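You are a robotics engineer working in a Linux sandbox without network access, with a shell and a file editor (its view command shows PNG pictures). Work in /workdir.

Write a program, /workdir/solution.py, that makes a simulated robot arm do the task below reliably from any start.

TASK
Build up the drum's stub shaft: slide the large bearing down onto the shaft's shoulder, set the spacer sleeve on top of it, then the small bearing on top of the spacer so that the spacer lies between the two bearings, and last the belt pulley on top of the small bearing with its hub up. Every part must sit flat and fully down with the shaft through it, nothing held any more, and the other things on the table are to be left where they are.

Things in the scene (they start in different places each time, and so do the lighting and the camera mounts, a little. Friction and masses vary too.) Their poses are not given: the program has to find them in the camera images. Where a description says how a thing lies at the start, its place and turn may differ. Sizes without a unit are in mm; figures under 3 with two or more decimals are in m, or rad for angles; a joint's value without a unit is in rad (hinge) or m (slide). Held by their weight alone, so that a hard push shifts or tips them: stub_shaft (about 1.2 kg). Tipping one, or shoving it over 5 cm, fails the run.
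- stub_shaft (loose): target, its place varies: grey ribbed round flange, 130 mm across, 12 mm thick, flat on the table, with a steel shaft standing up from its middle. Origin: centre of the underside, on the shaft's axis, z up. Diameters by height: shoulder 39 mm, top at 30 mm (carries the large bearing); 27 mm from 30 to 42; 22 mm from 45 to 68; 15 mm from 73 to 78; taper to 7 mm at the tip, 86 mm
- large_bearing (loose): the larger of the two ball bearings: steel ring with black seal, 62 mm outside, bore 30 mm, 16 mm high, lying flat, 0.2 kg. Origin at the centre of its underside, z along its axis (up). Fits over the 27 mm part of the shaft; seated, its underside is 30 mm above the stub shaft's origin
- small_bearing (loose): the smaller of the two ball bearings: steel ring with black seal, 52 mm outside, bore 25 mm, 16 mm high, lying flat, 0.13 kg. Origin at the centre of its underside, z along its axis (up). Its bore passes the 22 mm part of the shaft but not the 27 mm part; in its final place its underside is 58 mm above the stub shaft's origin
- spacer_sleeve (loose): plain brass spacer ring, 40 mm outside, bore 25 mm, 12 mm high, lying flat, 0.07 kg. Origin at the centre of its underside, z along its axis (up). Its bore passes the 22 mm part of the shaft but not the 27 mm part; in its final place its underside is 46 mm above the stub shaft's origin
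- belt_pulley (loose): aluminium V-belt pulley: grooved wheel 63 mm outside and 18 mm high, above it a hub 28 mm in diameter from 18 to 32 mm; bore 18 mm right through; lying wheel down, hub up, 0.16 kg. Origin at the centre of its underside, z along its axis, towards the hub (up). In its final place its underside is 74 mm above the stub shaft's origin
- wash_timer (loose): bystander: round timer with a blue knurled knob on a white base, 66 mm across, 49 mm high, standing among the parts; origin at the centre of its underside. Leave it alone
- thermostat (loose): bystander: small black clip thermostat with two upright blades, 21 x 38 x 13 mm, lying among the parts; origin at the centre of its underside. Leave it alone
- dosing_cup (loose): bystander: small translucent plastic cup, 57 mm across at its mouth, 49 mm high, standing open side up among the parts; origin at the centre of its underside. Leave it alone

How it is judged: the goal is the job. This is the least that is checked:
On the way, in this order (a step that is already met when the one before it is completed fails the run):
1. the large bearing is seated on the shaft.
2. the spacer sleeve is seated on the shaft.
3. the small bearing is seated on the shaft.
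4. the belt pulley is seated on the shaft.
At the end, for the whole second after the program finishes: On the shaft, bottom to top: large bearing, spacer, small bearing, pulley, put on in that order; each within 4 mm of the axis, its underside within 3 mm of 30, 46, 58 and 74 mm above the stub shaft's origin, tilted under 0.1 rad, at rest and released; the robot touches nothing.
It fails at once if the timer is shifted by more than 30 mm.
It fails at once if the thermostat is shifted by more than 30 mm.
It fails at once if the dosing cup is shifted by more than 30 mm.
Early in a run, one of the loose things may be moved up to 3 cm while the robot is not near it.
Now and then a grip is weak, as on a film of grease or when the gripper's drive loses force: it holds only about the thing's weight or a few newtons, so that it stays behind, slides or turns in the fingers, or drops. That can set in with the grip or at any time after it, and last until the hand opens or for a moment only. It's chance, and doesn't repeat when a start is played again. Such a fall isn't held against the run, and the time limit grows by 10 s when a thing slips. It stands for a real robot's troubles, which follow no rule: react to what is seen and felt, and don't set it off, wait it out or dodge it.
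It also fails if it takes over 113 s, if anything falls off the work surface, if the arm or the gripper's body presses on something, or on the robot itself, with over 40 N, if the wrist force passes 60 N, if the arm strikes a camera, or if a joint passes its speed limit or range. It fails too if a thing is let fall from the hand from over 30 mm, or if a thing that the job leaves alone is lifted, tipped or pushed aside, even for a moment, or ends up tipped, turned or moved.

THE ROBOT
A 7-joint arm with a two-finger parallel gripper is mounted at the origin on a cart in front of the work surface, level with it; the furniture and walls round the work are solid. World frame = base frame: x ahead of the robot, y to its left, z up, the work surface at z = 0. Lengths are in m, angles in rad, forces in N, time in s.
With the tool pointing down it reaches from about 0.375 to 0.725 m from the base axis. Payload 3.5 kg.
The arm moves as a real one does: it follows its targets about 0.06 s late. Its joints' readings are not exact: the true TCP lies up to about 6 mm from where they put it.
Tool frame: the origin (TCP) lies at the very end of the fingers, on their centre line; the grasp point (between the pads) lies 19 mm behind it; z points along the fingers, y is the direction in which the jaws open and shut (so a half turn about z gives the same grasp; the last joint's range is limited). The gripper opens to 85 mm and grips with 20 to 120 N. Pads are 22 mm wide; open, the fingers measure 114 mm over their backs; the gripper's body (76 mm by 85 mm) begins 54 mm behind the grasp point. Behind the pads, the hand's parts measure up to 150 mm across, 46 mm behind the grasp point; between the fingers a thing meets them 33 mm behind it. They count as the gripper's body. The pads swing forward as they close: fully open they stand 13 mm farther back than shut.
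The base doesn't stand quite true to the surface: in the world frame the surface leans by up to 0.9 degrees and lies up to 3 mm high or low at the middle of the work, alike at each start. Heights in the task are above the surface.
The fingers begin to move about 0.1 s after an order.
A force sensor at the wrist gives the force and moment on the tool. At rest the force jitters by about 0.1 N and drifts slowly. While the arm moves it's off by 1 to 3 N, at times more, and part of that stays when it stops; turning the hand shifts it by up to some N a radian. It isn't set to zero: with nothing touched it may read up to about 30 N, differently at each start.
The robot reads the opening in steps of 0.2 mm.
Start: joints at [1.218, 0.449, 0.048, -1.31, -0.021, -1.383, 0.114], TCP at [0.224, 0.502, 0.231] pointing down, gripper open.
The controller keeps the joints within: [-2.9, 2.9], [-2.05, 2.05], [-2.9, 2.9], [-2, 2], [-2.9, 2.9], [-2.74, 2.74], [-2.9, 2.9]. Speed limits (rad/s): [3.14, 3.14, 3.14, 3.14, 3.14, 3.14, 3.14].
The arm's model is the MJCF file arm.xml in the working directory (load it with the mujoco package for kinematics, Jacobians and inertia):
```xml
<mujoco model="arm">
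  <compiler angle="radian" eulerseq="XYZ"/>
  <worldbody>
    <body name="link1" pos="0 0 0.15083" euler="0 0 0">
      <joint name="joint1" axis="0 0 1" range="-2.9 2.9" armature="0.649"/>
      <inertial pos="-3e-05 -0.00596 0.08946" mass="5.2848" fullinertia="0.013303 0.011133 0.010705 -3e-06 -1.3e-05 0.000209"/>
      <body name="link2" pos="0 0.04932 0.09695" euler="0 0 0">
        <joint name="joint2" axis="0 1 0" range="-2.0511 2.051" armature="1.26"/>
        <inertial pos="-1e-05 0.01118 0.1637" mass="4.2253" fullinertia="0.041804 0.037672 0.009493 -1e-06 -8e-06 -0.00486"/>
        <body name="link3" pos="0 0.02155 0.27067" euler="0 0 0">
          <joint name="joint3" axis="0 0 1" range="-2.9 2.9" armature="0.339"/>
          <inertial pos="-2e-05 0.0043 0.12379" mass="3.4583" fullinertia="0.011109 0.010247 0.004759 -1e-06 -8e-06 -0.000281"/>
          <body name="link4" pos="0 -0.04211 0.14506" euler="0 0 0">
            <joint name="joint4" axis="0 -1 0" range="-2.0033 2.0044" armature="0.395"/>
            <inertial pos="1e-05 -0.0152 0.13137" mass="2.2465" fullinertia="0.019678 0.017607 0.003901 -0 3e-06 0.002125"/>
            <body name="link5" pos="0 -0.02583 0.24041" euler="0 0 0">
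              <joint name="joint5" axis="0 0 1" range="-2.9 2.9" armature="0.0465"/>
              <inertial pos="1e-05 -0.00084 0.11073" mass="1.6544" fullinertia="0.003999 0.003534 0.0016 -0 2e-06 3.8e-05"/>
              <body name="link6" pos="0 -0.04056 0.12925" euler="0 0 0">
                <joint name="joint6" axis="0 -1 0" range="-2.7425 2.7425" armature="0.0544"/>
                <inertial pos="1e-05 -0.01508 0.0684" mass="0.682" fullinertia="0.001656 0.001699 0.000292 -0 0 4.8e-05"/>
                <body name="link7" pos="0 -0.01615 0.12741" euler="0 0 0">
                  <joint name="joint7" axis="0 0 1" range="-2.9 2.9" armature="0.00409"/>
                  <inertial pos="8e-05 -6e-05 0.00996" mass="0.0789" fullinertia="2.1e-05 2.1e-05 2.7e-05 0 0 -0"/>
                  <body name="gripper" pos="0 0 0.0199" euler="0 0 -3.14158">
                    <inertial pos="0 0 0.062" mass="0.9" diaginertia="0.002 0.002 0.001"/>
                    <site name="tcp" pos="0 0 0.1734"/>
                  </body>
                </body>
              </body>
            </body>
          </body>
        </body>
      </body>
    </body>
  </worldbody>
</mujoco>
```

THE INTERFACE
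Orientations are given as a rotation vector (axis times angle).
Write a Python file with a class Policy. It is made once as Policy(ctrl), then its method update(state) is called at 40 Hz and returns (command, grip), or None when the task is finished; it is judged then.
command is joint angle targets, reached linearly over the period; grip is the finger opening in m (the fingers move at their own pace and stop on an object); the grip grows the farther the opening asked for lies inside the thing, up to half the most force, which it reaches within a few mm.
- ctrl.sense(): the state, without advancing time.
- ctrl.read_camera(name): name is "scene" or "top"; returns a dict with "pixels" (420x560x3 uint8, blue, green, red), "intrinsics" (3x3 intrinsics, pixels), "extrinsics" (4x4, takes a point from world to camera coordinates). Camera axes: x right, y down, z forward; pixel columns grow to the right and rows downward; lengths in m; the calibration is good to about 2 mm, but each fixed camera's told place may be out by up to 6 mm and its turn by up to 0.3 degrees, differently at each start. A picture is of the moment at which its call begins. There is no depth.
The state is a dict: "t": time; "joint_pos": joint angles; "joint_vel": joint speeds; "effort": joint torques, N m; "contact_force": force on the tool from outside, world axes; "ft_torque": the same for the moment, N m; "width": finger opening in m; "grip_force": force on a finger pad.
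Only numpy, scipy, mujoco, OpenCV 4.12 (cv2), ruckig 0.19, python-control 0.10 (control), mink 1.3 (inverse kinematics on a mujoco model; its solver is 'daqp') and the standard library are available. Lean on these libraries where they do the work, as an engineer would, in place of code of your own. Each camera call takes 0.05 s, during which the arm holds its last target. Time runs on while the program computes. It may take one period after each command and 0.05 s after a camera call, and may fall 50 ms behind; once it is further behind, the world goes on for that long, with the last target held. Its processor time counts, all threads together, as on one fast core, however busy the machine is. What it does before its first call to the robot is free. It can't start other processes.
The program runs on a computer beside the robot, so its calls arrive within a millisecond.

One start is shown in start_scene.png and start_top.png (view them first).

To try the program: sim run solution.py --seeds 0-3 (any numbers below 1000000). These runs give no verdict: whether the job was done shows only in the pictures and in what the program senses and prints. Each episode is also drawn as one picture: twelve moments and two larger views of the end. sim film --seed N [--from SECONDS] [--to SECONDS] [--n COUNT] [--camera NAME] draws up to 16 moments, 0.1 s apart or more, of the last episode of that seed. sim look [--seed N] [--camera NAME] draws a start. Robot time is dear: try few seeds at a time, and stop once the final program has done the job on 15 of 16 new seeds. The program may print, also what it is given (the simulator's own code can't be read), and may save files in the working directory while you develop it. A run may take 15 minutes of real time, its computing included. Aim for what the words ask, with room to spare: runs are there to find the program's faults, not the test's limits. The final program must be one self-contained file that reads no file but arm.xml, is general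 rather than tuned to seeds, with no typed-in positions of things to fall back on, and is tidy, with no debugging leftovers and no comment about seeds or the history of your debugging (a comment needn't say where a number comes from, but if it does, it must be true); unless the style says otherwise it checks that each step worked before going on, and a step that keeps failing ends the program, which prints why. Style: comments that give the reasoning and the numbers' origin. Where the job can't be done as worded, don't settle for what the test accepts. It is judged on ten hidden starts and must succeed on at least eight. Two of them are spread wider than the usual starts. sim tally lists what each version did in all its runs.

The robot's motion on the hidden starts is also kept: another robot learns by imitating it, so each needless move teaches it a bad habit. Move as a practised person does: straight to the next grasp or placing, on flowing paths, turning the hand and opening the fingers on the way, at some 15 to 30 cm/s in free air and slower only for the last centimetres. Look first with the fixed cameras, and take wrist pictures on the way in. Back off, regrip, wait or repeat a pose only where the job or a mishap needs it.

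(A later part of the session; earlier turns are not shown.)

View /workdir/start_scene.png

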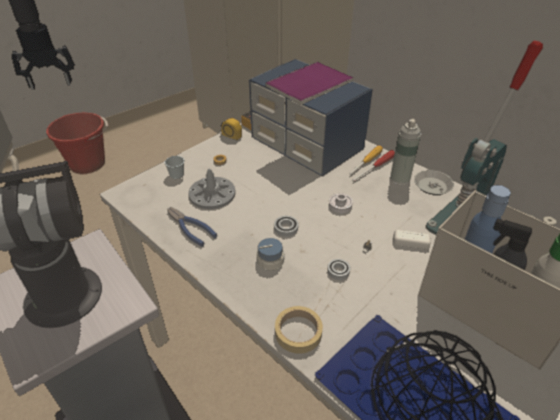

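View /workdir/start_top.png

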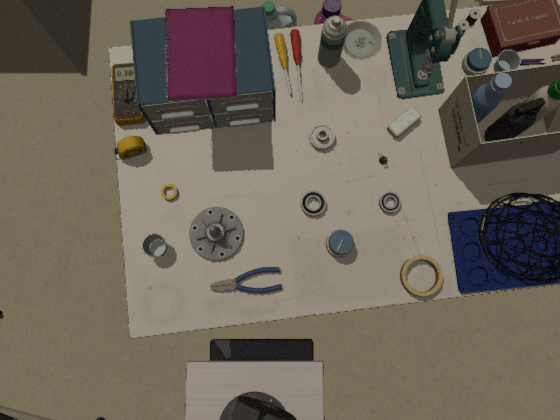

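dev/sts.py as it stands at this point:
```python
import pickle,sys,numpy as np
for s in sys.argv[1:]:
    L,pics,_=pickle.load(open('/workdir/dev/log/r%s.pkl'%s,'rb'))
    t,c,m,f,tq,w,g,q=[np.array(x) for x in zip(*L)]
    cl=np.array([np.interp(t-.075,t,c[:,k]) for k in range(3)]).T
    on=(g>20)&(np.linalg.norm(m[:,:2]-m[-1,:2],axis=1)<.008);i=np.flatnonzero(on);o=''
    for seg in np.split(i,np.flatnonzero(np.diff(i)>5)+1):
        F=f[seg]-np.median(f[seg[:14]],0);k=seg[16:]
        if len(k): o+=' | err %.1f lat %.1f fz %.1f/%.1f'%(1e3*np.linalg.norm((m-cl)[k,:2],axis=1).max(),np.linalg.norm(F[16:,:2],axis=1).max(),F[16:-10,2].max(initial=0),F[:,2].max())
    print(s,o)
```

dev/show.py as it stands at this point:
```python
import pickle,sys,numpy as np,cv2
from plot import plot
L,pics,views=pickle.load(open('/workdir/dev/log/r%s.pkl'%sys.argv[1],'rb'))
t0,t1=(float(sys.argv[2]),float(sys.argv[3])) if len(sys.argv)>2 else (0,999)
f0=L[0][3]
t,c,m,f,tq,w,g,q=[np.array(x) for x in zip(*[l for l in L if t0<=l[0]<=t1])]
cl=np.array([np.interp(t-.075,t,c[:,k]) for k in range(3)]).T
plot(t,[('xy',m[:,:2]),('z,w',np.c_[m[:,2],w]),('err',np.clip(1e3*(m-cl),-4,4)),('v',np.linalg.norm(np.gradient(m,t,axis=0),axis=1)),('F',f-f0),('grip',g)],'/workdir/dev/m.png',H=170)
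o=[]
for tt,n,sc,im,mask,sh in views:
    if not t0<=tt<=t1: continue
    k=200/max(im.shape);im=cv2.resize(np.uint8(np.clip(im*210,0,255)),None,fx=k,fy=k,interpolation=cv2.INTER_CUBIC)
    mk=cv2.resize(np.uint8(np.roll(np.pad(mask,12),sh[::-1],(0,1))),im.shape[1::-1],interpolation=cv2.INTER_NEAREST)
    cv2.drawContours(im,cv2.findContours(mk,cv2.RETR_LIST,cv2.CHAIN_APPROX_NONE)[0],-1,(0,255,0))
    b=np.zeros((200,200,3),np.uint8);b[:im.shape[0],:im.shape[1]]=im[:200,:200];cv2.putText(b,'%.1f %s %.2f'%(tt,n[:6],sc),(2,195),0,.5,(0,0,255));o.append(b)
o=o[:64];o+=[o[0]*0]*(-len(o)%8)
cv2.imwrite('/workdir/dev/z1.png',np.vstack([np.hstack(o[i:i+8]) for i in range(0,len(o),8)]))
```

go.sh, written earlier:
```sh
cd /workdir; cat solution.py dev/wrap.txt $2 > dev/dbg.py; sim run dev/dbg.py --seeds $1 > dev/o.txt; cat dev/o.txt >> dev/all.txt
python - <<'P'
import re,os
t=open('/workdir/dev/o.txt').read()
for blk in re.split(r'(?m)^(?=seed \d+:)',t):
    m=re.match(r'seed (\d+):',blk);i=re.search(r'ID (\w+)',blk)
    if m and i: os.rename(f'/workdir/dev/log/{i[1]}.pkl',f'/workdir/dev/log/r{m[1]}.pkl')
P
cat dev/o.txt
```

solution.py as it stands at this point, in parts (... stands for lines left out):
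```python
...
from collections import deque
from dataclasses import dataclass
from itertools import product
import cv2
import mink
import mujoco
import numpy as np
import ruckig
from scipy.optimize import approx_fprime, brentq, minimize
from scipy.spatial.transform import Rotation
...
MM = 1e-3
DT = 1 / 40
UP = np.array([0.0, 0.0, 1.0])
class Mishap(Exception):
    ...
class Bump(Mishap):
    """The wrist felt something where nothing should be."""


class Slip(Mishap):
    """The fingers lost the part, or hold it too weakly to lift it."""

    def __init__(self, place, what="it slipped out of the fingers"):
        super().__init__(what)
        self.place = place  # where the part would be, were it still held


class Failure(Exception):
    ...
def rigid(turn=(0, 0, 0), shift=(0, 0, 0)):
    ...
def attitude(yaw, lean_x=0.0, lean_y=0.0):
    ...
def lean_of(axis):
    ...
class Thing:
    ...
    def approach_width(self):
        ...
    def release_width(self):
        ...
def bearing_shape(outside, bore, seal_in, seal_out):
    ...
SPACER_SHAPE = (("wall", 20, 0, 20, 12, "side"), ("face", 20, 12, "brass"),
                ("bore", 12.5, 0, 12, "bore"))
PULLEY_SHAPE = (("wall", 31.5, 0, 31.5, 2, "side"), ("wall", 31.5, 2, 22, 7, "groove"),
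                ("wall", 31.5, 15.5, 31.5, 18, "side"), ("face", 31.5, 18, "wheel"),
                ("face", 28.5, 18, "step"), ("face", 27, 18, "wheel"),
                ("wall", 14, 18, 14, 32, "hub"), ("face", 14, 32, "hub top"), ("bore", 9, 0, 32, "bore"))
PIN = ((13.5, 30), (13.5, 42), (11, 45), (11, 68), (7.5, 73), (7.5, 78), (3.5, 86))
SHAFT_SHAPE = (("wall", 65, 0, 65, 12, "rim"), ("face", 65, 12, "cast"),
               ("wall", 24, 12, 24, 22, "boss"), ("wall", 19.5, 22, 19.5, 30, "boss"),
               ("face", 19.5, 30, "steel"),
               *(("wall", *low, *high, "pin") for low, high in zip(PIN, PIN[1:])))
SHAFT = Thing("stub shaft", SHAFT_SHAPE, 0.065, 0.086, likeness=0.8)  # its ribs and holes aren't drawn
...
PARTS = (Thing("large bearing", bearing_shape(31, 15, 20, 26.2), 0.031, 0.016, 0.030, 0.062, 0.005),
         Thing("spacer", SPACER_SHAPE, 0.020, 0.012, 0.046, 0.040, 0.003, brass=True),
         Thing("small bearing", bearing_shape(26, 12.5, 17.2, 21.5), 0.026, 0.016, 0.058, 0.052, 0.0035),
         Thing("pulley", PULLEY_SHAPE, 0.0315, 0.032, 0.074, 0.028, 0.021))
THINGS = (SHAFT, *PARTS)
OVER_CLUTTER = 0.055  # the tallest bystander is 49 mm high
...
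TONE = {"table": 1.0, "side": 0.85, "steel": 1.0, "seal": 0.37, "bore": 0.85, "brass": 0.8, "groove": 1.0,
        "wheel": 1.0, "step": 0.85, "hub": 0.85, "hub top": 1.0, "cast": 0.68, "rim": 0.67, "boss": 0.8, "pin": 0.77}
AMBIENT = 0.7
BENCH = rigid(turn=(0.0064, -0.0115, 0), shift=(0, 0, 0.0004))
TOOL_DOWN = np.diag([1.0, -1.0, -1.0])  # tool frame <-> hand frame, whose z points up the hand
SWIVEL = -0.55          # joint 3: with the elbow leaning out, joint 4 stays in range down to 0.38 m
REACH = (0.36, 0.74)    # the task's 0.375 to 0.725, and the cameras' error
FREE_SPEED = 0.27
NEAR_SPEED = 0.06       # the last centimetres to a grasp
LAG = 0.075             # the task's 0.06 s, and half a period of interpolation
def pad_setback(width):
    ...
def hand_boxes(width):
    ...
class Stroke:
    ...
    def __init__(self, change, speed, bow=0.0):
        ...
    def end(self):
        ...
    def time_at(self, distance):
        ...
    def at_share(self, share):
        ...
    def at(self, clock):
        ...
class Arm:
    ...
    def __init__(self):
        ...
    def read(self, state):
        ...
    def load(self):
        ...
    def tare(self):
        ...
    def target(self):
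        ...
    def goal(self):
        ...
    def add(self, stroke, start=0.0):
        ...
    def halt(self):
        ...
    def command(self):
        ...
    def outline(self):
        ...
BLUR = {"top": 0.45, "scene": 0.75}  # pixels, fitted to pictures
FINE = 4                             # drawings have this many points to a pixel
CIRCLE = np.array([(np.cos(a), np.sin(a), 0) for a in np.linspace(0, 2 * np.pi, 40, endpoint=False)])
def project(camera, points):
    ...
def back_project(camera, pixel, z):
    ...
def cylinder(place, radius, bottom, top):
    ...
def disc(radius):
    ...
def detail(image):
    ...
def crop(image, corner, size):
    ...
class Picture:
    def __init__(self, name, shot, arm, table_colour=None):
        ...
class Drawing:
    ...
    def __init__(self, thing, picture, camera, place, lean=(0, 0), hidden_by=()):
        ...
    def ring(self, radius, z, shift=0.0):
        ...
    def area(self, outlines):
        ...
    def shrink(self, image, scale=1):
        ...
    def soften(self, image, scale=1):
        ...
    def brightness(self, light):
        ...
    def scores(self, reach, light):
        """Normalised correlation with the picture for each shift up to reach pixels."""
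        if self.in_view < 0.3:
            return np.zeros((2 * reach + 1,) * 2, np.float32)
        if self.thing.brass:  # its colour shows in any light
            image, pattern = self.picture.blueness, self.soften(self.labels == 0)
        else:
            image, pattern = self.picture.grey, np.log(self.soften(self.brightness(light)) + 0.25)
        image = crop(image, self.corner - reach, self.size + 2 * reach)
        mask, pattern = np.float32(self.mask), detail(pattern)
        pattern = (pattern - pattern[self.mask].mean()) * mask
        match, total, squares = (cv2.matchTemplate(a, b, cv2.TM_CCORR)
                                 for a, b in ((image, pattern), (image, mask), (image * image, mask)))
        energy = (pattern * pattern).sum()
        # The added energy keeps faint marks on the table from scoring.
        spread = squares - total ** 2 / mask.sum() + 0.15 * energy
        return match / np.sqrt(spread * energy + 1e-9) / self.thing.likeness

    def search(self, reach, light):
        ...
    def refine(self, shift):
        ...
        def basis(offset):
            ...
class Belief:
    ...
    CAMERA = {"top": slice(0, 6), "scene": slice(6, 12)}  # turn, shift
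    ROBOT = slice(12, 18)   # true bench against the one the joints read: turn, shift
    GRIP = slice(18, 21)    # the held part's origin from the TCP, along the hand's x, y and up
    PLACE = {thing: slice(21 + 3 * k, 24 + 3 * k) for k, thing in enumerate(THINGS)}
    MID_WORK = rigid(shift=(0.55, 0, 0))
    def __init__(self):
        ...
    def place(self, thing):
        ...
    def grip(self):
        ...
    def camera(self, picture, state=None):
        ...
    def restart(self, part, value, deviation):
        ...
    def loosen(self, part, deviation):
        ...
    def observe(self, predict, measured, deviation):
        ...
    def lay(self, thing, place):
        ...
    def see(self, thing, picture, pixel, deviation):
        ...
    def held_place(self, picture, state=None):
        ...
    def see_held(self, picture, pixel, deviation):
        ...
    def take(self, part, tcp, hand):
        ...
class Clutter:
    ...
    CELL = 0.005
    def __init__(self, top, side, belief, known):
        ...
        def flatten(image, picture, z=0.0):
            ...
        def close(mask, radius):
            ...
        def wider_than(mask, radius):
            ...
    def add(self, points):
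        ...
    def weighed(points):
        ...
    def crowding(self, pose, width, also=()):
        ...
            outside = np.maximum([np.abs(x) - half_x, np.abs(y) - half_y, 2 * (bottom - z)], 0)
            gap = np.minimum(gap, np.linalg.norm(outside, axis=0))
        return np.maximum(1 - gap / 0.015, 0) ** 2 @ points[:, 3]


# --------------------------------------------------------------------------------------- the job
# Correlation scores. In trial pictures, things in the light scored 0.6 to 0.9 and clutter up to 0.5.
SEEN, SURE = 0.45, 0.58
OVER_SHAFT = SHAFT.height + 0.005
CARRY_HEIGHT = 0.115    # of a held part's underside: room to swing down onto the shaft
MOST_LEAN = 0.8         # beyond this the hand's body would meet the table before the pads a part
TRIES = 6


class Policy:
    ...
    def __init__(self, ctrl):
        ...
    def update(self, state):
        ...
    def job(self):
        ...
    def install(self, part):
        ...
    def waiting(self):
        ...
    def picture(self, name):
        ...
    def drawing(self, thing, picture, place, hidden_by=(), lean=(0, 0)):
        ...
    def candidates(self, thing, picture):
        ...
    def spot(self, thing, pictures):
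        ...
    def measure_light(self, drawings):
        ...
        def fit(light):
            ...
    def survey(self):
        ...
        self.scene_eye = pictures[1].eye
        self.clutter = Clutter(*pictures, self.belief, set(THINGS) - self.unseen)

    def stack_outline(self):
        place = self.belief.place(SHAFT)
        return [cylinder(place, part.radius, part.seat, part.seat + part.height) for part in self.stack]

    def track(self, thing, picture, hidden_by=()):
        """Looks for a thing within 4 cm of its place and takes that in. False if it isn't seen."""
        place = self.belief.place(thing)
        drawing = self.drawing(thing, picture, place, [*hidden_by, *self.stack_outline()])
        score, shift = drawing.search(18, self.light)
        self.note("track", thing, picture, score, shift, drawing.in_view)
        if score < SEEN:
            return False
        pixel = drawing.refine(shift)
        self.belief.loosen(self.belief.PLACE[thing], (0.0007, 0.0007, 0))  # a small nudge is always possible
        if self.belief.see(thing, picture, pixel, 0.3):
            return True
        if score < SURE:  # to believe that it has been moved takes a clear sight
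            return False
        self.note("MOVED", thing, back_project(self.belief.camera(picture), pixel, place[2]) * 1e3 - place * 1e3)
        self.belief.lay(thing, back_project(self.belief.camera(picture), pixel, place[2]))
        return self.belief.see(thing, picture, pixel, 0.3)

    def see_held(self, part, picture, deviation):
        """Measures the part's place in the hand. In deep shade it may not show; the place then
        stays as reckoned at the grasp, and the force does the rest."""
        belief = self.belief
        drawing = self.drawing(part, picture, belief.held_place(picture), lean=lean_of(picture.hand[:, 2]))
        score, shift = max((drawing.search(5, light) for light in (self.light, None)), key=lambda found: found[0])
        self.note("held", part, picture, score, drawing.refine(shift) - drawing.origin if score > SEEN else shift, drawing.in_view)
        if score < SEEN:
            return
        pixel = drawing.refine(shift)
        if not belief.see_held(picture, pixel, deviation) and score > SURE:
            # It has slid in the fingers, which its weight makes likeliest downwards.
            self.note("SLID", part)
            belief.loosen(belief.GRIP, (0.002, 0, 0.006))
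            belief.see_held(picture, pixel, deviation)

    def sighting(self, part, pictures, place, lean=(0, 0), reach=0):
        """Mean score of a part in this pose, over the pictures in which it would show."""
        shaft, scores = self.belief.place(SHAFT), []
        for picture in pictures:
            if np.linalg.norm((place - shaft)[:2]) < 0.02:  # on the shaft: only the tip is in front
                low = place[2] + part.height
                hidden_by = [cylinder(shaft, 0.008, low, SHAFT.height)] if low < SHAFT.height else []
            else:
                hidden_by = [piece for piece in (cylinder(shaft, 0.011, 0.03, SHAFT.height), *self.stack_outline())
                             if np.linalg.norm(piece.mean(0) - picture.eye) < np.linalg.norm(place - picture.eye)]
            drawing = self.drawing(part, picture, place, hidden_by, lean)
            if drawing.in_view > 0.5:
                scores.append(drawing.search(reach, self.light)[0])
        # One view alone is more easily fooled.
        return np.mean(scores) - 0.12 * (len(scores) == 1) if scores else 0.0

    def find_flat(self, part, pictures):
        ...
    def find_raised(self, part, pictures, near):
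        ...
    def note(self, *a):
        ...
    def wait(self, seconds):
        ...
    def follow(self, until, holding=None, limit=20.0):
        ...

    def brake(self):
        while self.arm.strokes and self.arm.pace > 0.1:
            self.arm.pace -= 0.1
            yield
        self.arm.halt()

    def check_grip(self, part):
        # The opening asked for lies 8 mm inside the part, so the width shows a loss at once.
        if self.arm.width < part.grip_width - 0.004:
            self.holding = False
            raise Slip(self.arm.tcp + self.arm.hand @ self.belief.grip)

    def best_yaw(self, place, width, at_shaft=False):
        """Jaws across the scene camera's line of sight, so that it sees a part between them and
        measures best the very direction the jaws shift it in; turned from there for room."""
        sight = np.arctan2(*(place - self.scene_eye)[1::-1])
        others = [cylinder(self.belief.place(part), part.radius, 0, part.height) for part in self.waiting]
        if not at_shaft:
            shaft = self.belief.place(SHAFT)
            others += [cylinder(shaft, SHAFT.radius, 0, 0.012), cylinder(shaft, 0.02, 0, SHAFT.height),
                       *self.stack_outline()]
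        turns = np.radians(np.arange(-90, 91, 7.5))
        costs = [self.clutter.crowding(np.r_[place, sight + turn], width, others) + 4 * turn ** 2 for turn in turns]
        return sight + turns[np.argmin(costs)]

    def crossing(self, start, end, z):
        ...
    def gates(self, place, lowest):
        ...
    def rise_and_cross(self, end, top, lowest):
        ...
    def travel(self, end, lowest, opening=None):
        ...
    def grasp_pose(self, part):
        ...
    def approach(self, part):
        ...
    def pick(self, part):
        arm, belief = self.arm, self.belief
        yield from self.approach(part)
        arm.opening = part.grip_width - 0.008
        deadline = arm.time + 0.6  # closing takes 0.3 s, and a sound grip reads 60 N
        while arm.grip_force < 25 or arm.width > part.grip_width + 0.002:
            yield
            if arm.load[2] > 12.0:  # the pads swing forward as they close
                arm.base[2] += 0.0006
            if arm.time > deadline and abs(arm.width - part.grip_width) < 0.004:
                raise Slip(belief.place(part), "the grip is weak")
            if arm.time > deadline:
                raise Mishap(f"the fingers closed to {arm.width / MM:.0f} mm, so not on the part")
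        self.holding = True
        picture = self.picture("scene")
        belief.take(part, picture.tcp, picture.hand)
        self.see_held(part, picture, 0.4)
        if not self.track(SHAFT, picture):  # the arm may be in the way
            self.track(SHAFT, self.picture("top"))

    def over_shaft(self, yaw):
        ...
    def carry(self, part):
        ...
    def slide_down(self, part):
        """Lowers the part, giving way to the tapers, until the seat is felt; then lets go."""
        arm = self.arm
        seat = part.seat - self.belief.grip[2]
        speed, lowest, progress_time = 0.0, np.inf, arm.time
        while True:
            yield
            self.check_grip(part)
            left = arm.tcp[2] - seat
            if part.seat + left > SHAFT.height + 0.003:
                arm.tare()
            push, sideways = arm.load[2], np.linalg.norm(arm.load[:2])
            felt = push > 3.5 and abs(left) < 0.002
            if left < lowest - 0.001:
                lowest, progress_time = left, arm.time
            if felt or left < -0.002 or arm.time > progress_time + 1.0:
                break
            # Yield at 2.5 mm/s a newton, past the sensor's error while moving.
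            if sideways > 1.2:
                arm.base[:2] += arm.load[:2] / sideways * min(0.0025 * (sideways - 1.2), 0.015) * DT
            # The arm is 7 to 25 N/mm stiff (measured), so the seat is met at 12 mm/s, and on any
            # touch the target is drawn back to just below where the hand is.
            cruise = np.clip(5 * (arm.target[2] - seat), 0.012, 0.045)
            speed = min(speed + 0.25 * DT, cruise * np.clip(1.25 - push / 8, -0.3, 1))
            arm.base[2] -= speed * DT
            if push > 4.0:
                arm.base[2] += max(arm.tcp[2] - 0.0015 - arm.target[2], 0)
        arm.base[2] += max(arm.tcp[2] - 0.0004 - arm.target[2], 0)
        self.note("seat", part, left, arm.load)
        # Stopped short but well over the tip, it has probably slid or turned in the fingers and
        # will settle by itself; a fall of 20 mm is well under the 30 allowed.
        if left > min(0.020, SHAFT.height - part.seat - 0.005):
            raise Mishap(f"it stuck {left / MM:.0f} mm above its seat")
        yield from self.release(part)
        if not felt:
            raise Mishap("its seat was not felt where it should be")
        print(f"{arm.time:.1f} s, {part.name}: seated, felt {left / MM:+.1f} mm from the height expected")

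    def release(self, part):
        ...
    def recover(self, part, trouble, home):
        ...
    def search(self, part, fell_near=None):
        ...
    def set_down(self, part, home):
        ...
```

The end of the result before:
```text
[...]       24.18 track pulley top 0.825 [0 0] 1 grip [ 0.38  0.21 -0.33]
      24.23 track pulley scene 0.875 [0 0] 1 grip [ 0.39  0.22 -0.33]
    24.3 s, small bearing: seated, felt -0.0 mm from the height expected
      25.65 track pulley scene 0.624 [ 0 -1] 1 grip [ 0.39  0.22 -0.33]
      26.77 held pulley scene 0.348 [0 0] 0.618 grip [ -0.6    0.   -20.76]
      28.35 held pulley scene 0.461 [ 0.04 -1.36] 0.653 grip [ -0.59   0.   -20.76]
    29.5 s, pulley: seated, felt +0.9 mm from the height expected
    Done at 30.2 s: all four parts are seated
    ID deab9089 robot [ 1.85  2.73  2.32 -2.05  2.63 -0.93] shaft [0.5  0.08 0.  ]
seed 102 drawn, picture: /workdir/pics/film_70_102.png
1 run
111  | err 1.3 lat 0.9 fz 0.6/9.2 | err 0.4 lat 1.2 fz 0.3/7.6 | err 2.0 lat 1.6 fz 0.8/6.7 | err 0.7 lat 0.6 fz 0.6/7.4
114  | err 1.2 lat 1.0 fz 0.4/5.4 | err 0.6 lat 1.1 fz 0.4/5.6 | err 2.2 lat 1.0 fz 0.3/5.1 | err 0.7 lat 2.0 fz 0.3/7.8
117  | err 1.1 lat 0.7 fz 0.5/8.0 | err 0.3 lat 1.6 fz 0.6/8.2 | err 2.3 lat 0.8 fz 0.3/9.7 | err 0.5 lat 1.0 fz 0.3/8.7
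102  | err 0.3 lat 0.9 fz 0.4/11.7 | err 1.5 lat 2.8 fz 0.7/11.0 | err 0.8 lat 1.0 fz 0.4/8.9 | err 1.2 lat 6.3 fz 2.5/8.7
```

```bash
cd /workdir; python - <<'E'
s=open('solution.py').read()
def rep(a,b):
    global s
    assert s.count(a)==1,(s.count(a),a)
    s=s.replace(a,b)
def between(a,b,new):
    global s
    i=s.index(a);j=s.index(b,i);s=s[:i]+new+s[j:]
rep("SEEN, SURE = 0.45, 0.58","SEEN, SURE = 0.45, 0.55")
rep("for each shift up to reach pixels.","for each shift up to reach pixels (or a pair).")
rep("np.zeros((2 * reach + 1,) * 2, np.float32)","np.zeros(np.broadcast_to(2 * reach + 1, 2)[::-1], np.float32)")
between("    def track(","    def sighting(",'''    def track(self, thing, picture, hidden_by=()):
        """Looks for a thing within 4 cm of its place and takes that in. False if it isn't seen."""
        belief, place = self.belief, self.belief.place(thing)
        drawing = self.drawing(thing, picture, place, [*hidden_by, *self.stack_outline()])
        reach = np.int32(np.ceil((drawing.ring(40, 0) - drawing.origin).max(0)))
        score, shift = drawing.search(reach, self.light)
        self.note("track", thing, picture, score, shift, drawing.in_view)
        if score < SURE:
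            return False
        pixel = drawing.refine(shift)
        belief.loosen(belief.PLACE[thing], (0.0007, 0.0007, 0))  # a small nudge is always possible
        if not belief.see(thing, picture, pixel, 0.3):  # too far off for that: it has been moved
            belief.lay(thing, back_project(drawing.camera, pixel, place[2]))
            belief.see(thing, picture, pixel, 0.3)
            self.note("MOVED", thing, (belief.place(thing) - place) * 1e3)
        return True

    def see_held(self, part, picture, deviation):
        """Measures the part's place in the hand. In deep shade it may not show; the place then
        stays as reckoned at the grasp, and the force does the rest."""
        belief = self.belief
        drawing = self.drawing(part, picture, belief.held_place(picture), lean=lean_of(picture.hand[:, 2]))
        score, shift = max((drawing.search(5, light) for light in (self.light, None)), key=lambda found: found[0])
        self.note("held", part, picture, score, drawing.refine(shift) - drawing.origin if score > SEEN else shift, drawing.in_view)
        if score < SURE:
            return
        pixel = drawing.refine(shift)
        if not belief.see_held(picture, pixel, deviation):
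            # Too far off for the cameras' error: it has slid, which its weight makes likeliest downwards.
            self.note("SLID", part)
            belief.loosen(belief.GRIP, (0.002, 0, 0.006))
            belief.see_held(picture, pixel, deviation)

''')
open('solution.py','w').write(s)
E
sed -i 's/if 1<reach<30/if 1<np.max(reach)<30/' dev/wrap.txt
cat > dev/offs.txt <<'E'

class Policy(Policy):
    errs=None
    def carry(s,part):
        if s.errs is None:
            s.g=np.random.default_rng(int(abs(s.arm.free_force[0])*1e4)); s.errs=dict(zip(PARTS,ERRS))
        a=s.g.uniform(0,6.3); s.e=(s.errs[part].pop(0) if s.errs[part] else 0)*1e-3*np.array([np.cos(a),np.sin(a)]); print('  INJECT',s.e*1e3)
        yield from super().carry(part)
    def over_shaft(s,yaw): return super().over_shaft(yaw)+s.e
E
(cat dev/offs.txt; echo 'ERRS=[[8],[6],[6],[4.5]]') > dev/offa.txt; (cat dev/offs.txt; echo 'ERRS=[[3],[15,4],[3],[12,3]]') > dev/offb.txt
bash dev/go.sh 113 dev/offa.txt | grep -vE ' (survey|held|track) '; python dev/sts.py 113;python dev/show.py 113; cp dev/m.png dev/z3.png; bash dev/go.sh 116 dev/offb.txt | grep -vE ' (survey|held|track) '; python dev/show.py 116
```

View /workdir/dev/z3.png

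View /workdir/dev/m.png

```text
seed 113: ran (32.69 s, 0.82 s of it while the program computed)
  peaks (forces smoothed over 0.04 s; joint_speed as a share of its limit): {'wrist_N': 20.16, 'joint_speed': 0.23}
  printed:
      INJECT [3.04 7.4 ]
      8.57 seat large bearing -0.000183 [-1.58  0.4   8.83] grip [-0.08  0.03 -0.58]
      8.59 MOVED pulley [15.7  18.39  0.  ] grip [-0.08  0.03 -0.58]
    8.7 s, large bearing: seated, felt -0.2 mm from the height expected
      INJECT [ 2.39 -5.51]
      14.14 seat spacer 8.25e-05 [-1.39  0.83  8.  ] grip [ 1.3  -0.03 -1.59]
    14.3 s, spacer: seated, felt +0.1 mm from the height expected
      INJECT [4.75 3.67]
    17.8 s, small bearing: it slipped out of the fingers
      INJECT [ 0. -0.]
      23.44 seat small bearing -0.000487 [-0.71 -0.13  7.57] grip [-0.02  0.14 -0.68]
    23.6 s, small bearing: seated, felt -0.5 mm from the height expected
      INJECT [ 3.88 -2.27]
      30.39 seat pulley -0.000706 [-1.    0.24  5.91] grip [ -0.36   0.   -20.83]
    30.6 s, pulley: seated, felt -0.7 mm from the height expected
    Done at 31.3 s: all four parts are seated
    ID d20a1783 robot [ 0.38  0.83  3.11 -2.03  2.83 -2.96] shaft [0.43 0.08 0.  ]
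seed 113 drawn, picture: /workdir/pics/film_71_113.png
1 run
113  | err 2.6 lat 4.6 fz 4.0/14.0 | err 1.3 lat 6.2 fz 5.1/11.2 | err 0.7 lat 1.8 fz 0.5/12.9 | err 1.3 lat 5.6 fz 3.6/10.4
seed 116: ran (40.25 s, 0.92 s of it while the program computed)
  peaks (forces smoothed over 0.04 s; joint_speed as a share of its limit): {'wrist_N': 18.93, 'joint_speed': 0.26}
  printed:
      INJECT [-2.95  0.54]
      9.62 seat large bearing -0.000527 [-0.08  0.35  7.3 ] grip [ 0.67  0.14 -0.55]
      9.65 MOVED spacer [-2.86 25.44 -0.  ] grip [ 0.67  0.14 -0.55]
    9.8 s, large bearing: seated, felt -0.5 mm from the height expected
      INJECT [ 7.67 12.89]
      16.25 seat spacer 0.039 [0.29 0.78 9.  ] grip [ 0.28 -0.04 -1.56]
    16.2 s, spacer: it stuck 39 mm above its seat
      20.30 find spacer 0.658 [ 0.6  -0.28  0.  ] grip [ 0.28 -0.04 -1.56]
      INJECT [1.34 3.77]
      24.45 seat spacer -0.000462 [0.3  0.04 7.63] grip [ 0.38 -0.02 -1.82]
    24.6 s, spacer: seated, felt -0.5 mm from the height expected
      INJECT [0.8  2.89]
      29.85 seat small bearing -0.000349 [-0.32 -0.23  8.18] grip [ 0.26 -0.02 -0.76]
    30.0 s, small bearing: seated, felt -0.3 mm from the height expected
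      INJECT [-8.96  7.99]
    33.1 s, pulley: it slipped out of the fingers
      INJECT [-1.23  2.74]
      37.95 seat pulley -0.00029 [ 0.15 -1.43 12.59] grip [ -0.05  -0.06 -20.59]
    38.1 s, pulley: seated, felt -0.3 mm from the height expected
    Done at 38.9 s: all four parts are seated
    ID 6b4db56a robot [ 0.67  0.29  1.9  -2.64  4.2  -2.31] shaft [ 0.43 -0.02 -0.  ]
seed 116 drawn, picture: /workdir/pics/film_72_116.png
1 run
```

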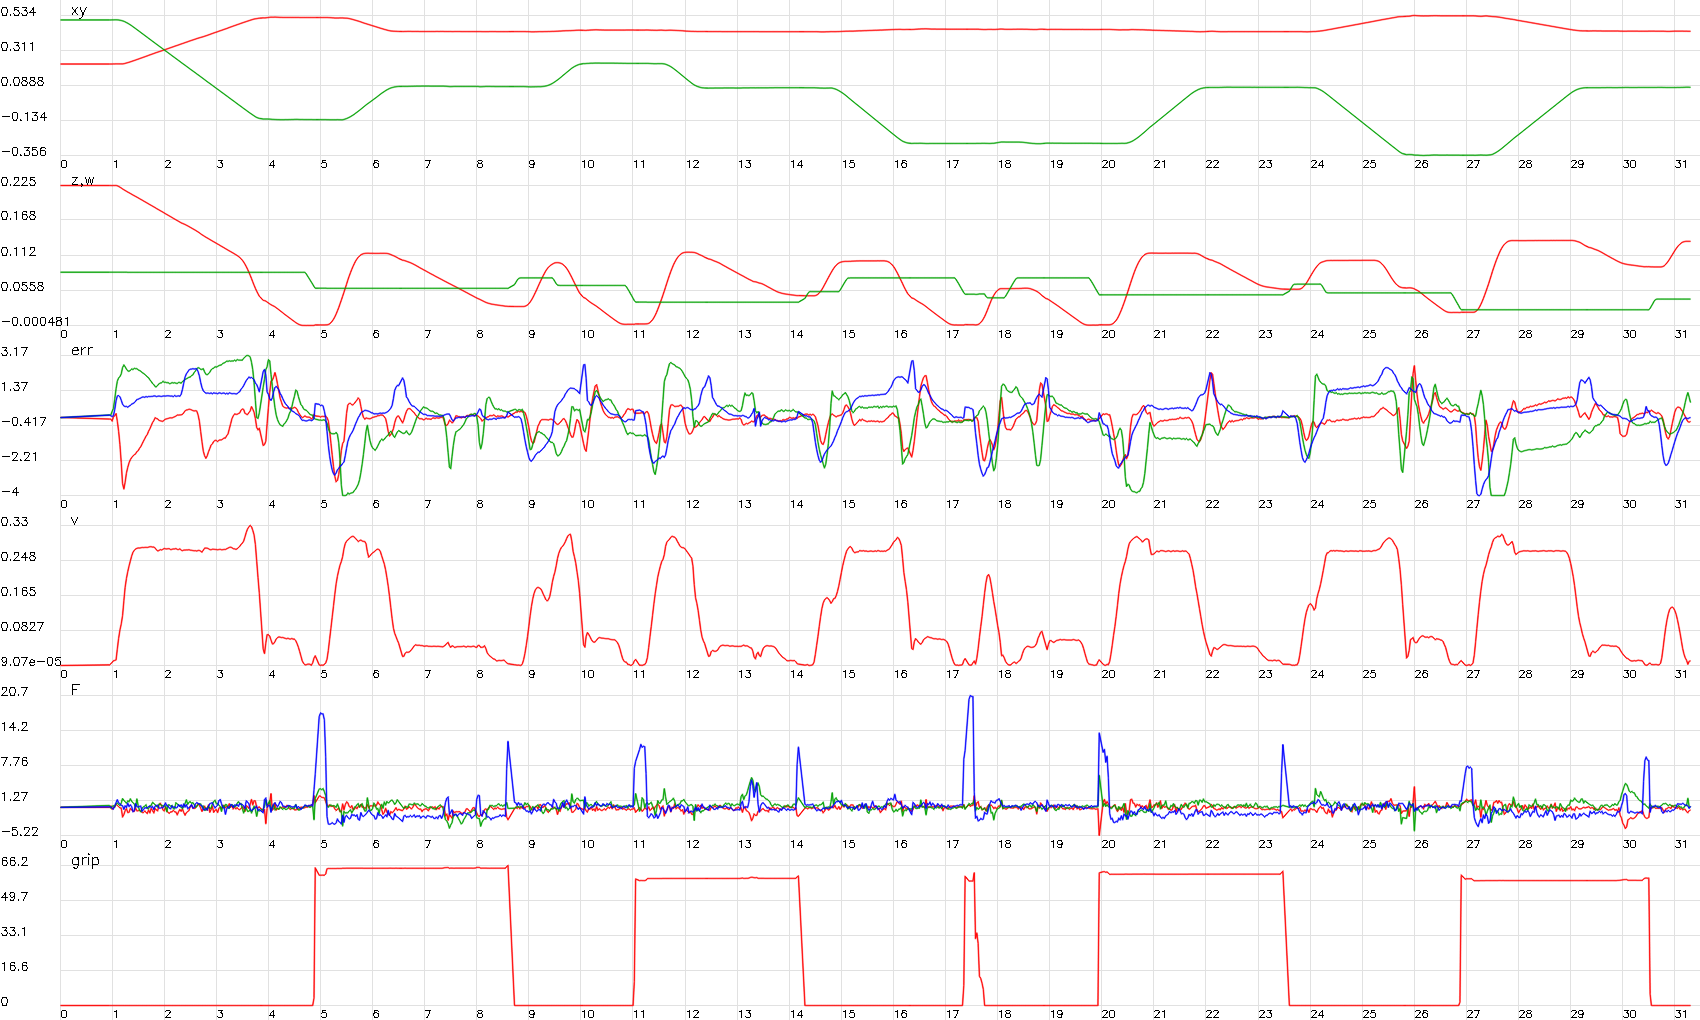

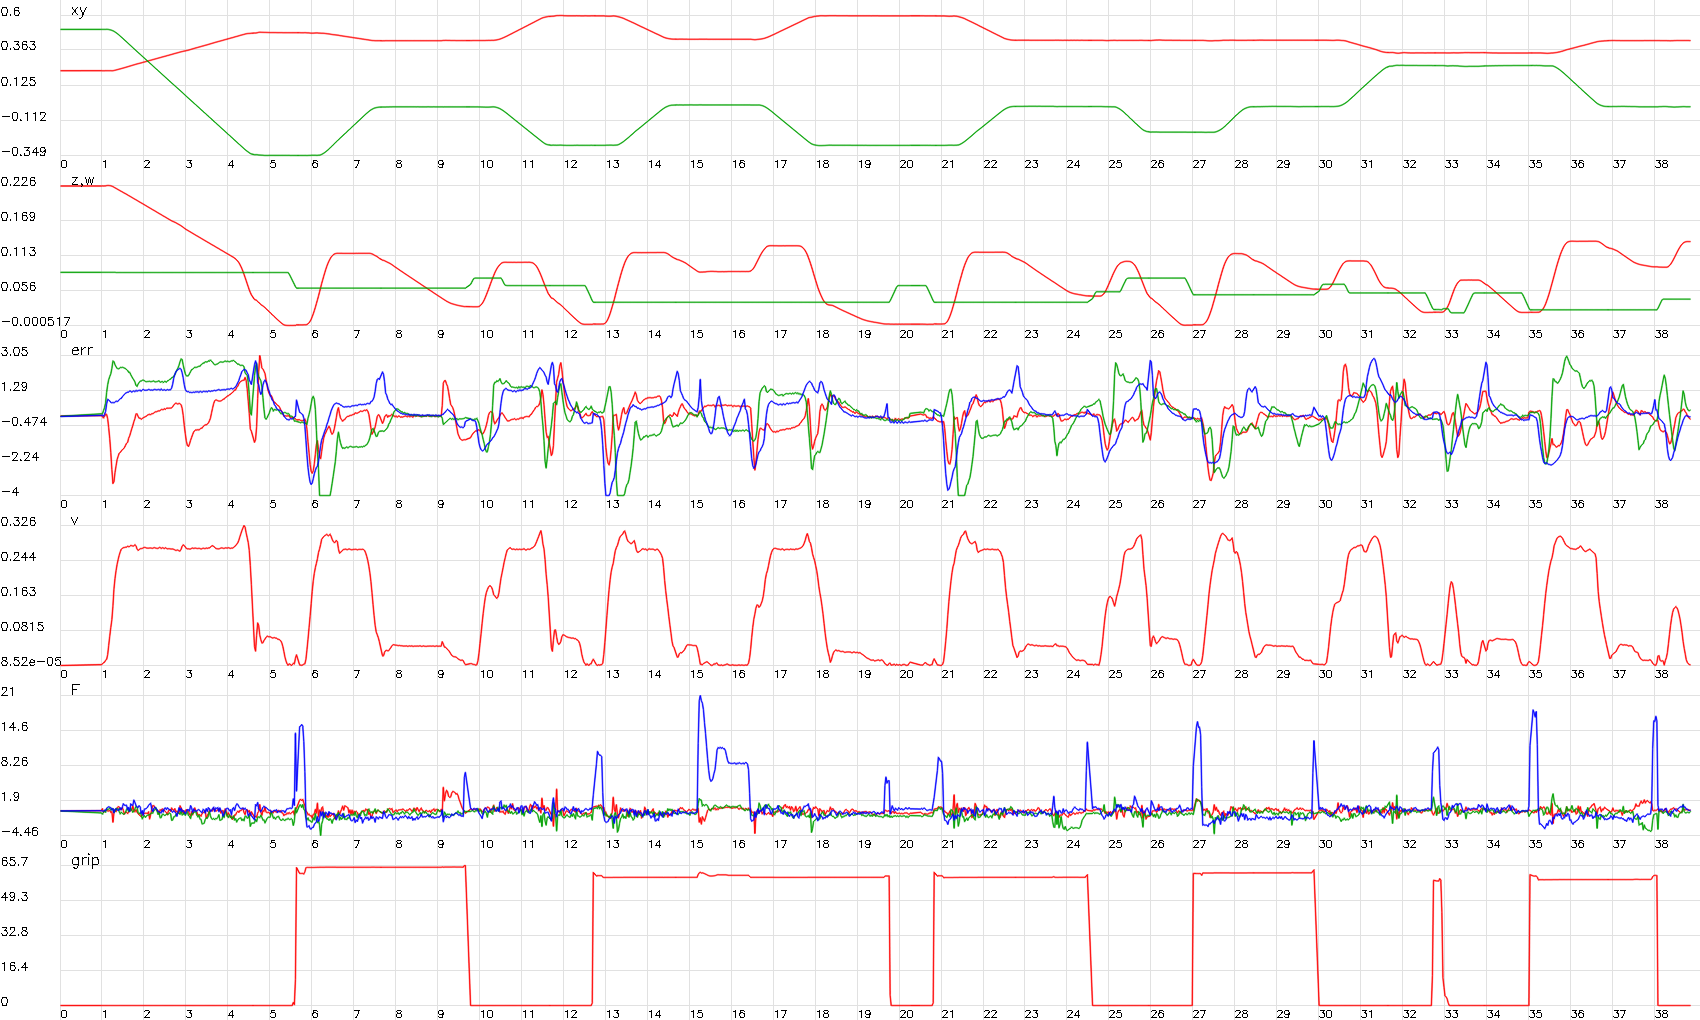

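```bash
cd /workdir; python - <<'E'
import pickle,numpy as np
for s,t0 in((113,17.25),(116,32.6),(102,17.95),(4,18.9)):
    L=pickle.load(open('dev/log/r%d.pkl'%s,'rb'))[0];print(s)
    for l in L:
        if t0<=l[0]<t0+.5: print('  %.3f z %.1f w %.1f g %.1f'%(l[0],l[2][2]*1e3,l[5]*1e3,l[6]),(l[3]-L[0][3]).round(1))
E
```

```text
113
  17.267 z 0.3 w 63.2 g 0.0 [0.1 0.  0.5]
  17.292 z 0.3 w 59.5 g 0.0 [0.1 0.  0.5]
  17.317 z 0.3 w 55.9 g 0.0 [-0.  -0.1  0.4]
  17.342 z 0.3 w 52.2 g 9.5 [0.5 0.4 8.9]
  17.367 z 0.8 w 49.8 g 61.1 [-0.2 -0.3 10.6]
  17.442 z 0.8 w 49.8 g 58.9 [ 0.5  0.7 20. ]
  17.467 z 0.8 w 49.8 g 58.9 [ 0.2  0.5 20.7]
  17.492 z 0.8 w 49.8 g 58.9 [ 0.4  0.7 20.6]
  17.517 z 0.8 w 49.8 g 58.9 [ 0.3  0.7 20.5]
  17.542 z 0.6 w 49.8 g 62.8 [2.1 1.4 2.8]
  17.567 z 0.3 w 49.6 g 31.6 [ 0.1 -0.6 -2. ]
  17.592 z 0.6 w 49.6 g 34.3 [ 0.8  0.  -1.7]
  17.617 z 1.2 w 49.8 g 29.4 [ 1.1 -0.3 -2.5]
  17.642 z 2.4 w 50.3 g 13.9 [-0.  -0.1 -2.4]
  17.667 z 4.3 w 50.3 g 12.8 [ 0.2  0.1 -2. ]
  17.692 z 6.9 w 50.3 g 10.5 [-0.5 -0.4 -2.2]
  17.717 z 10.0 w 50.3 g 7.7 [-0.4 -0.3 -2.2]
  17.742 z 14.0 w 50.1 g 0.0 [-0.1 -0.2 -0.9]
116
  32.600 z 20.6 w 42.5 g 0.0 [ 0.2 -0.   0.5]
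  32.625 z 20.6 w 38.6 g 0.0 [0.3 0.1 0.3]
  32.650 z 20.6 w 35.0 g 0.0 [0.2 0.1 0.4]
  32.675 z 20.6 w 31.3 g 0.0 [0.3 0.2 0.4]
  32.700 z 20.6 w 27.7 g 14.0 [-0.4  1.3  7.1]
  32.725 z 20.9 w 25.3 g 58.7 [-0.7  2.5 10.5]
  32.800 z 20.9 w 25.3 g 58.4 [ 0.5 -0.8 11.2]
  32.825 z 20.9 w 25.3 g 58.4 [-0.5  0.7 11.6]
  32.850 z 20.9 w 25.3 g 58.4 [-0.4  0.9 11.1]
  32.875 z 20.8 w 25.0 g 59.5 [ 0.  -0.4  4.6]
  32.900 z 20.8 w 25.0 g 58.8 [-0.  -0.   1.5]
  32.925 z 20.9 w 25.0 g 43.8 [0.2 0.7 0.3]
  32.950 z 21.3 w 26.2 g 13.0 [-0.   0.9 -1.6]
  32.975 z 22.2 w 26.5 g 8.6 [ 0.2  0.7 -1.7]
  33.000 z 23.7 w 26.7 g 4.6 [ 0.5  0.2 -1.3]
  33.025 z 25.6 w 26.7 g 4.0 [ 0.5  0.5 -1.3]
  33.050 z 28.3 w 26.5 g 3.1 [ 1.4 -0.8 -1.6]
  33.075 z 31.6 w 26.5 g 1.3 [ 0.7  0.1 -1.2]
102
  17.950 z 0.1 w 59.5 g 0.0 [-0.1  0.3  0. ]
  17.975 z 0.1 w 55.9 g 0.0 [-0.2  0.3 -0.2]
  18.000 z 0.0 w 52.2 g 0.0 [-0.   0.2 -0.2]
  18.025 z 0.6 w 48.8 g 64.5 [-0.6 -1.3  4.3]
  18.100 z 0.6 w 48.8 g 63.2 [0.4 0.6 9.7]
  18.125 z 0.6 w 48.8 g 63.3 [ 0.1 -0.5 11.7]
  18.150 z 0.5 w 48.8 g 63.4 [ 0.4  0.5 12.2]
  18.175 z 0.6 w 48.8 g 63.4 [ 0.2 -0.1 12. ]
  18.200 z 0.6 w 48.8 g 63.4 [ 0.2  0.1 11.8]
  18.225 z 0.3 w 48.8 g 65.0 [0.  0.2 7.1]
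  18.250 z 0.3 w 48.8 g 64.9 [-0.3 -0.4  1.9]
  18.275 z 0.4 w 49.3 g 51.9 [ 0.7 -0.1 -1.4]
  18.300 z 0.8 w 50.1 g 21.7 [-0.1  1.  -2.9]
  18.325 z 2.1 w 50.3 g 8.2 [-0.9  0.2 -2.1]
  18.350 z 4.6 w 50.3 g 6.3 [-0.8  0.  -1.7]
  18.375 z 7.9 w 50.3 g 4.6 [-0.9  0.2 -1.4]
  18.400 z 12.2 w 50.3 g 2.4 [-0.6  0.7 -1.4]
  18.425 z 16.9 w 48.6 g 0.0 [ 0.7  0.5 -1.3]
4
  18.900 z 1.5 w 47.1 g 0.0 [-0.3  0.5  0.3]
  18.925 z 1.5 w 43.3 g 0.0 [-0.2  0.7  0.4]
  18.950 z 1.5 w 39.6 g 12.1 [0.2 0.8 8.4]
  18.975 z 1.9 w 37.2 g 57.8 [ 0.1  1.1 20.4]
  19.100 z 1.9 w 37.2 g 57.9 [ 0.5  0.9 21.4]
  19.125 z 1.9 w 37.2 g 57.9 [ 0.4  1.  21.3]
  19.150 z 1.5 w 36.9 g 62.8 [0.1 0.5 5.6]
  19.175 z 1.6 w 36.9 g 62.7 [ 0.1  0.9 -0.2]
  19.200 z 1.5 w 37.4 g 51.8 [ 0.2  0.3 -0.7]
  19.225 z 1.5 w 39.1 g 18.5 [ 0.2  1.  -1. ]
  19.250 z 1.9 w 39.9 g 6.7 [ 0.2  0.7 -1. ]
  19.275 z 2.8 w 38.9 g 4.8 [ 0.1  0.5 -1.3]
  19.300 z 4.2 w 38.9 g 3.5 [ 0.8  0.  -1.1]
  19.325 z 6.2 w 38.9 g 3.0 [ 0.5 -0.1 -0.7]
  19.350 z 8.8 w 38.9 g 2.2 [-0.3  0.6 -0.5]
  19.375 z 12.0 w 37.4 g 0.0 [-0.5  0.5 -0.8]
```

```bash
cd /workdir; python - <<'E'
s=open('solution.py').read()
def rep(a,b):
    global s
    assert s.count(a)==1,(s.count(a),a)
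    s=s.replace(a,b)
def between(a,b,new):
    global s
    i=s.index(a);j=s.index(b,i);s=s[:i]+new+s[j:]
between("    def check_grip(","    def best_yaw(",'''    def check_grip(self, part):
        arm = self.arm
        place = arm.tcp + arm.hand @ self.belief.grip
        if arm.width < part.grip_width - LOST:
            self.holding = False
            raise Slip(place, "it slipped out of the fingers")
        # Still within 4 mm of the table, a weak grip is better renewed than carried on with.
        if arm.grip_force < FIRM and place[2] < 0.004:
            arm.opening, self.holding = part.approach_width, False
            raise Slip(place, "the grip went weak")

''')
rep('def __init__(self, place, what="it slipped out of the fingers"):','def __init__(self, place, what):')
rep("TRIES = 6\n",'''# The fingers are sent 11 mm inside a part. A sound grip then reads about 60 N and, the pads giving,
# 3 mm less than the part's size (measured); with the part gone they close on.
SQUEEZE, LOST, FIRM = 0.011, 0.007, 20.0
TRIES = 6
''')
rep("arm.opening = part.grip_width - 0.008","arm.opening = part.grip_width - SQUEEZE")
rep("  # closing takes 0.3 s, and a sound grip reads 60 N","  # closing takes 0.3 s")
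rep("while arm.grip_force < 25 or","while arm.grip_force < 2 * FIRM or")
rep("abs(arm.width - part.grip_width) < 0.004:","-LOST < arm.width - part.grip_width < 0.002:")
rep('''            raise Mishap(f"it stuck {left''','''            raise Mishap(f"it stuck {left''')
open('solution.py','w').write(s)
E
sed -i 's/\[g.uniform(.01,.13)\]/[g.uniform(.055,.085)]/; s/for p in PARTS}/for p in PARTS}; s.plan[PARTS[3]]=[]; [s.plan[p].append(g.uniform(.05,.08)) for p in PARTS[:1]]/' dev/drop.txt
bash dev/go.sh 118-119 dev/drop.txt | grep -vE ' (survey|held|track|seat) '
```

```text
seed 118: ran (13.12 s, 3.02 s of it while the program computed)
  peaks (forces smoothed over 0.04 s; joint_speed as a share of its limit): {'wrist_N': 16.43, 'joint_speed': 0.3}
  printed:
      DROP 4.95 d=0.091
      DROP 4.97 d=0.085
    5.3 s, large bearing: it slipped out of the fingers
      5.88 find large bearing 0.337 [0.37 0.21 0.  ] grip [ 1.21  0.03 -0.4 ]
      7.92 find large bearing 0.267 [ 0.54 -0.21  0.  ] grip [ 1.2   0.03 -0.4 ]
      7.92 raised large bearing 0.327 0.0283 [582.03 -55.98   8.77] [-0.74  0.15] grip [ 1.2   0.03 -0.4 ]
      10.63 find large bearing 0.268 [ 0.54 -0.21  0.  ] grip [ 1.2   0.03 -0.4 ]
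      10.63 raised large bearing 0.28 0.00511 [580.47 -37.33  29.28] [ 0.07 -0.  ] grip [ 1.2   0.03 -0.4 ]
    Stopped at 10.6 s: the large bearing can't be found, or lies on its side or upside down
    ID 434b3117 robot [-0.31  0.69  2.64 -4.83  3.79 -3.44] shaft [ 0.59 -0.04  0.  ]
seed 119: stopped at 25.13 s: the arm or the gripper's body pressed on something with over 40 N (gripper body/arm wrist3 on repair_pad_c0) (25.13 s, 1.78 s of it while the program computed)
  peaks (forces smoothed over 0.04 s; joint_speed as a share of its limit): {'wrist_N': 39.99, 'joint_speed': 0.57}
  printed:
      DROP 5.67 d=0.102
      DROP 5.69 d=0.095
    6.0 s, large bearing: it slipped out of the fingers
      6.59 find large bearing 0.933 [ 0.46 -0.13  0.  ] grip [ 0.17  0.01 -0.35]
      12.43 MOVED spacer [-17.08 -15.43  -0.  ] grip [ 0.    0.05 -0.08]
    12.6 s, large bearing: seated, felt +0.4 mm from the height expected
      DROP 17.16 d=0.074
    17.5 s, spacer: it slipped out of the fingers
      18.06 find spacer 0.239 [0.38 0.06 0.  ] grip [ 0.78 -0.02 -1.77]
      19.96 find spacer 0.256 [0.67 0.3  0.  ] grip [ 0.77 -0.02 -1.77]
      19.96 raised spacer 0.507 0.0196 [563.77  44.83  47.89] [-0.14 -0.32] grip [ 0.77 -0.02 -1.77]
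    23.6 s, spacer: the fingers closed to 29 mm, so not on the part
      23.90 find spacer 0.763 [0.71 0.04 0.  ] grip [ 0.76 -0.02 -1.77]
seed 118 drawn, picture: /workdir/pics/film_74_118.png
seed 119 drawn, picture: /workdir/pics/film_74_119.png
2 run
```

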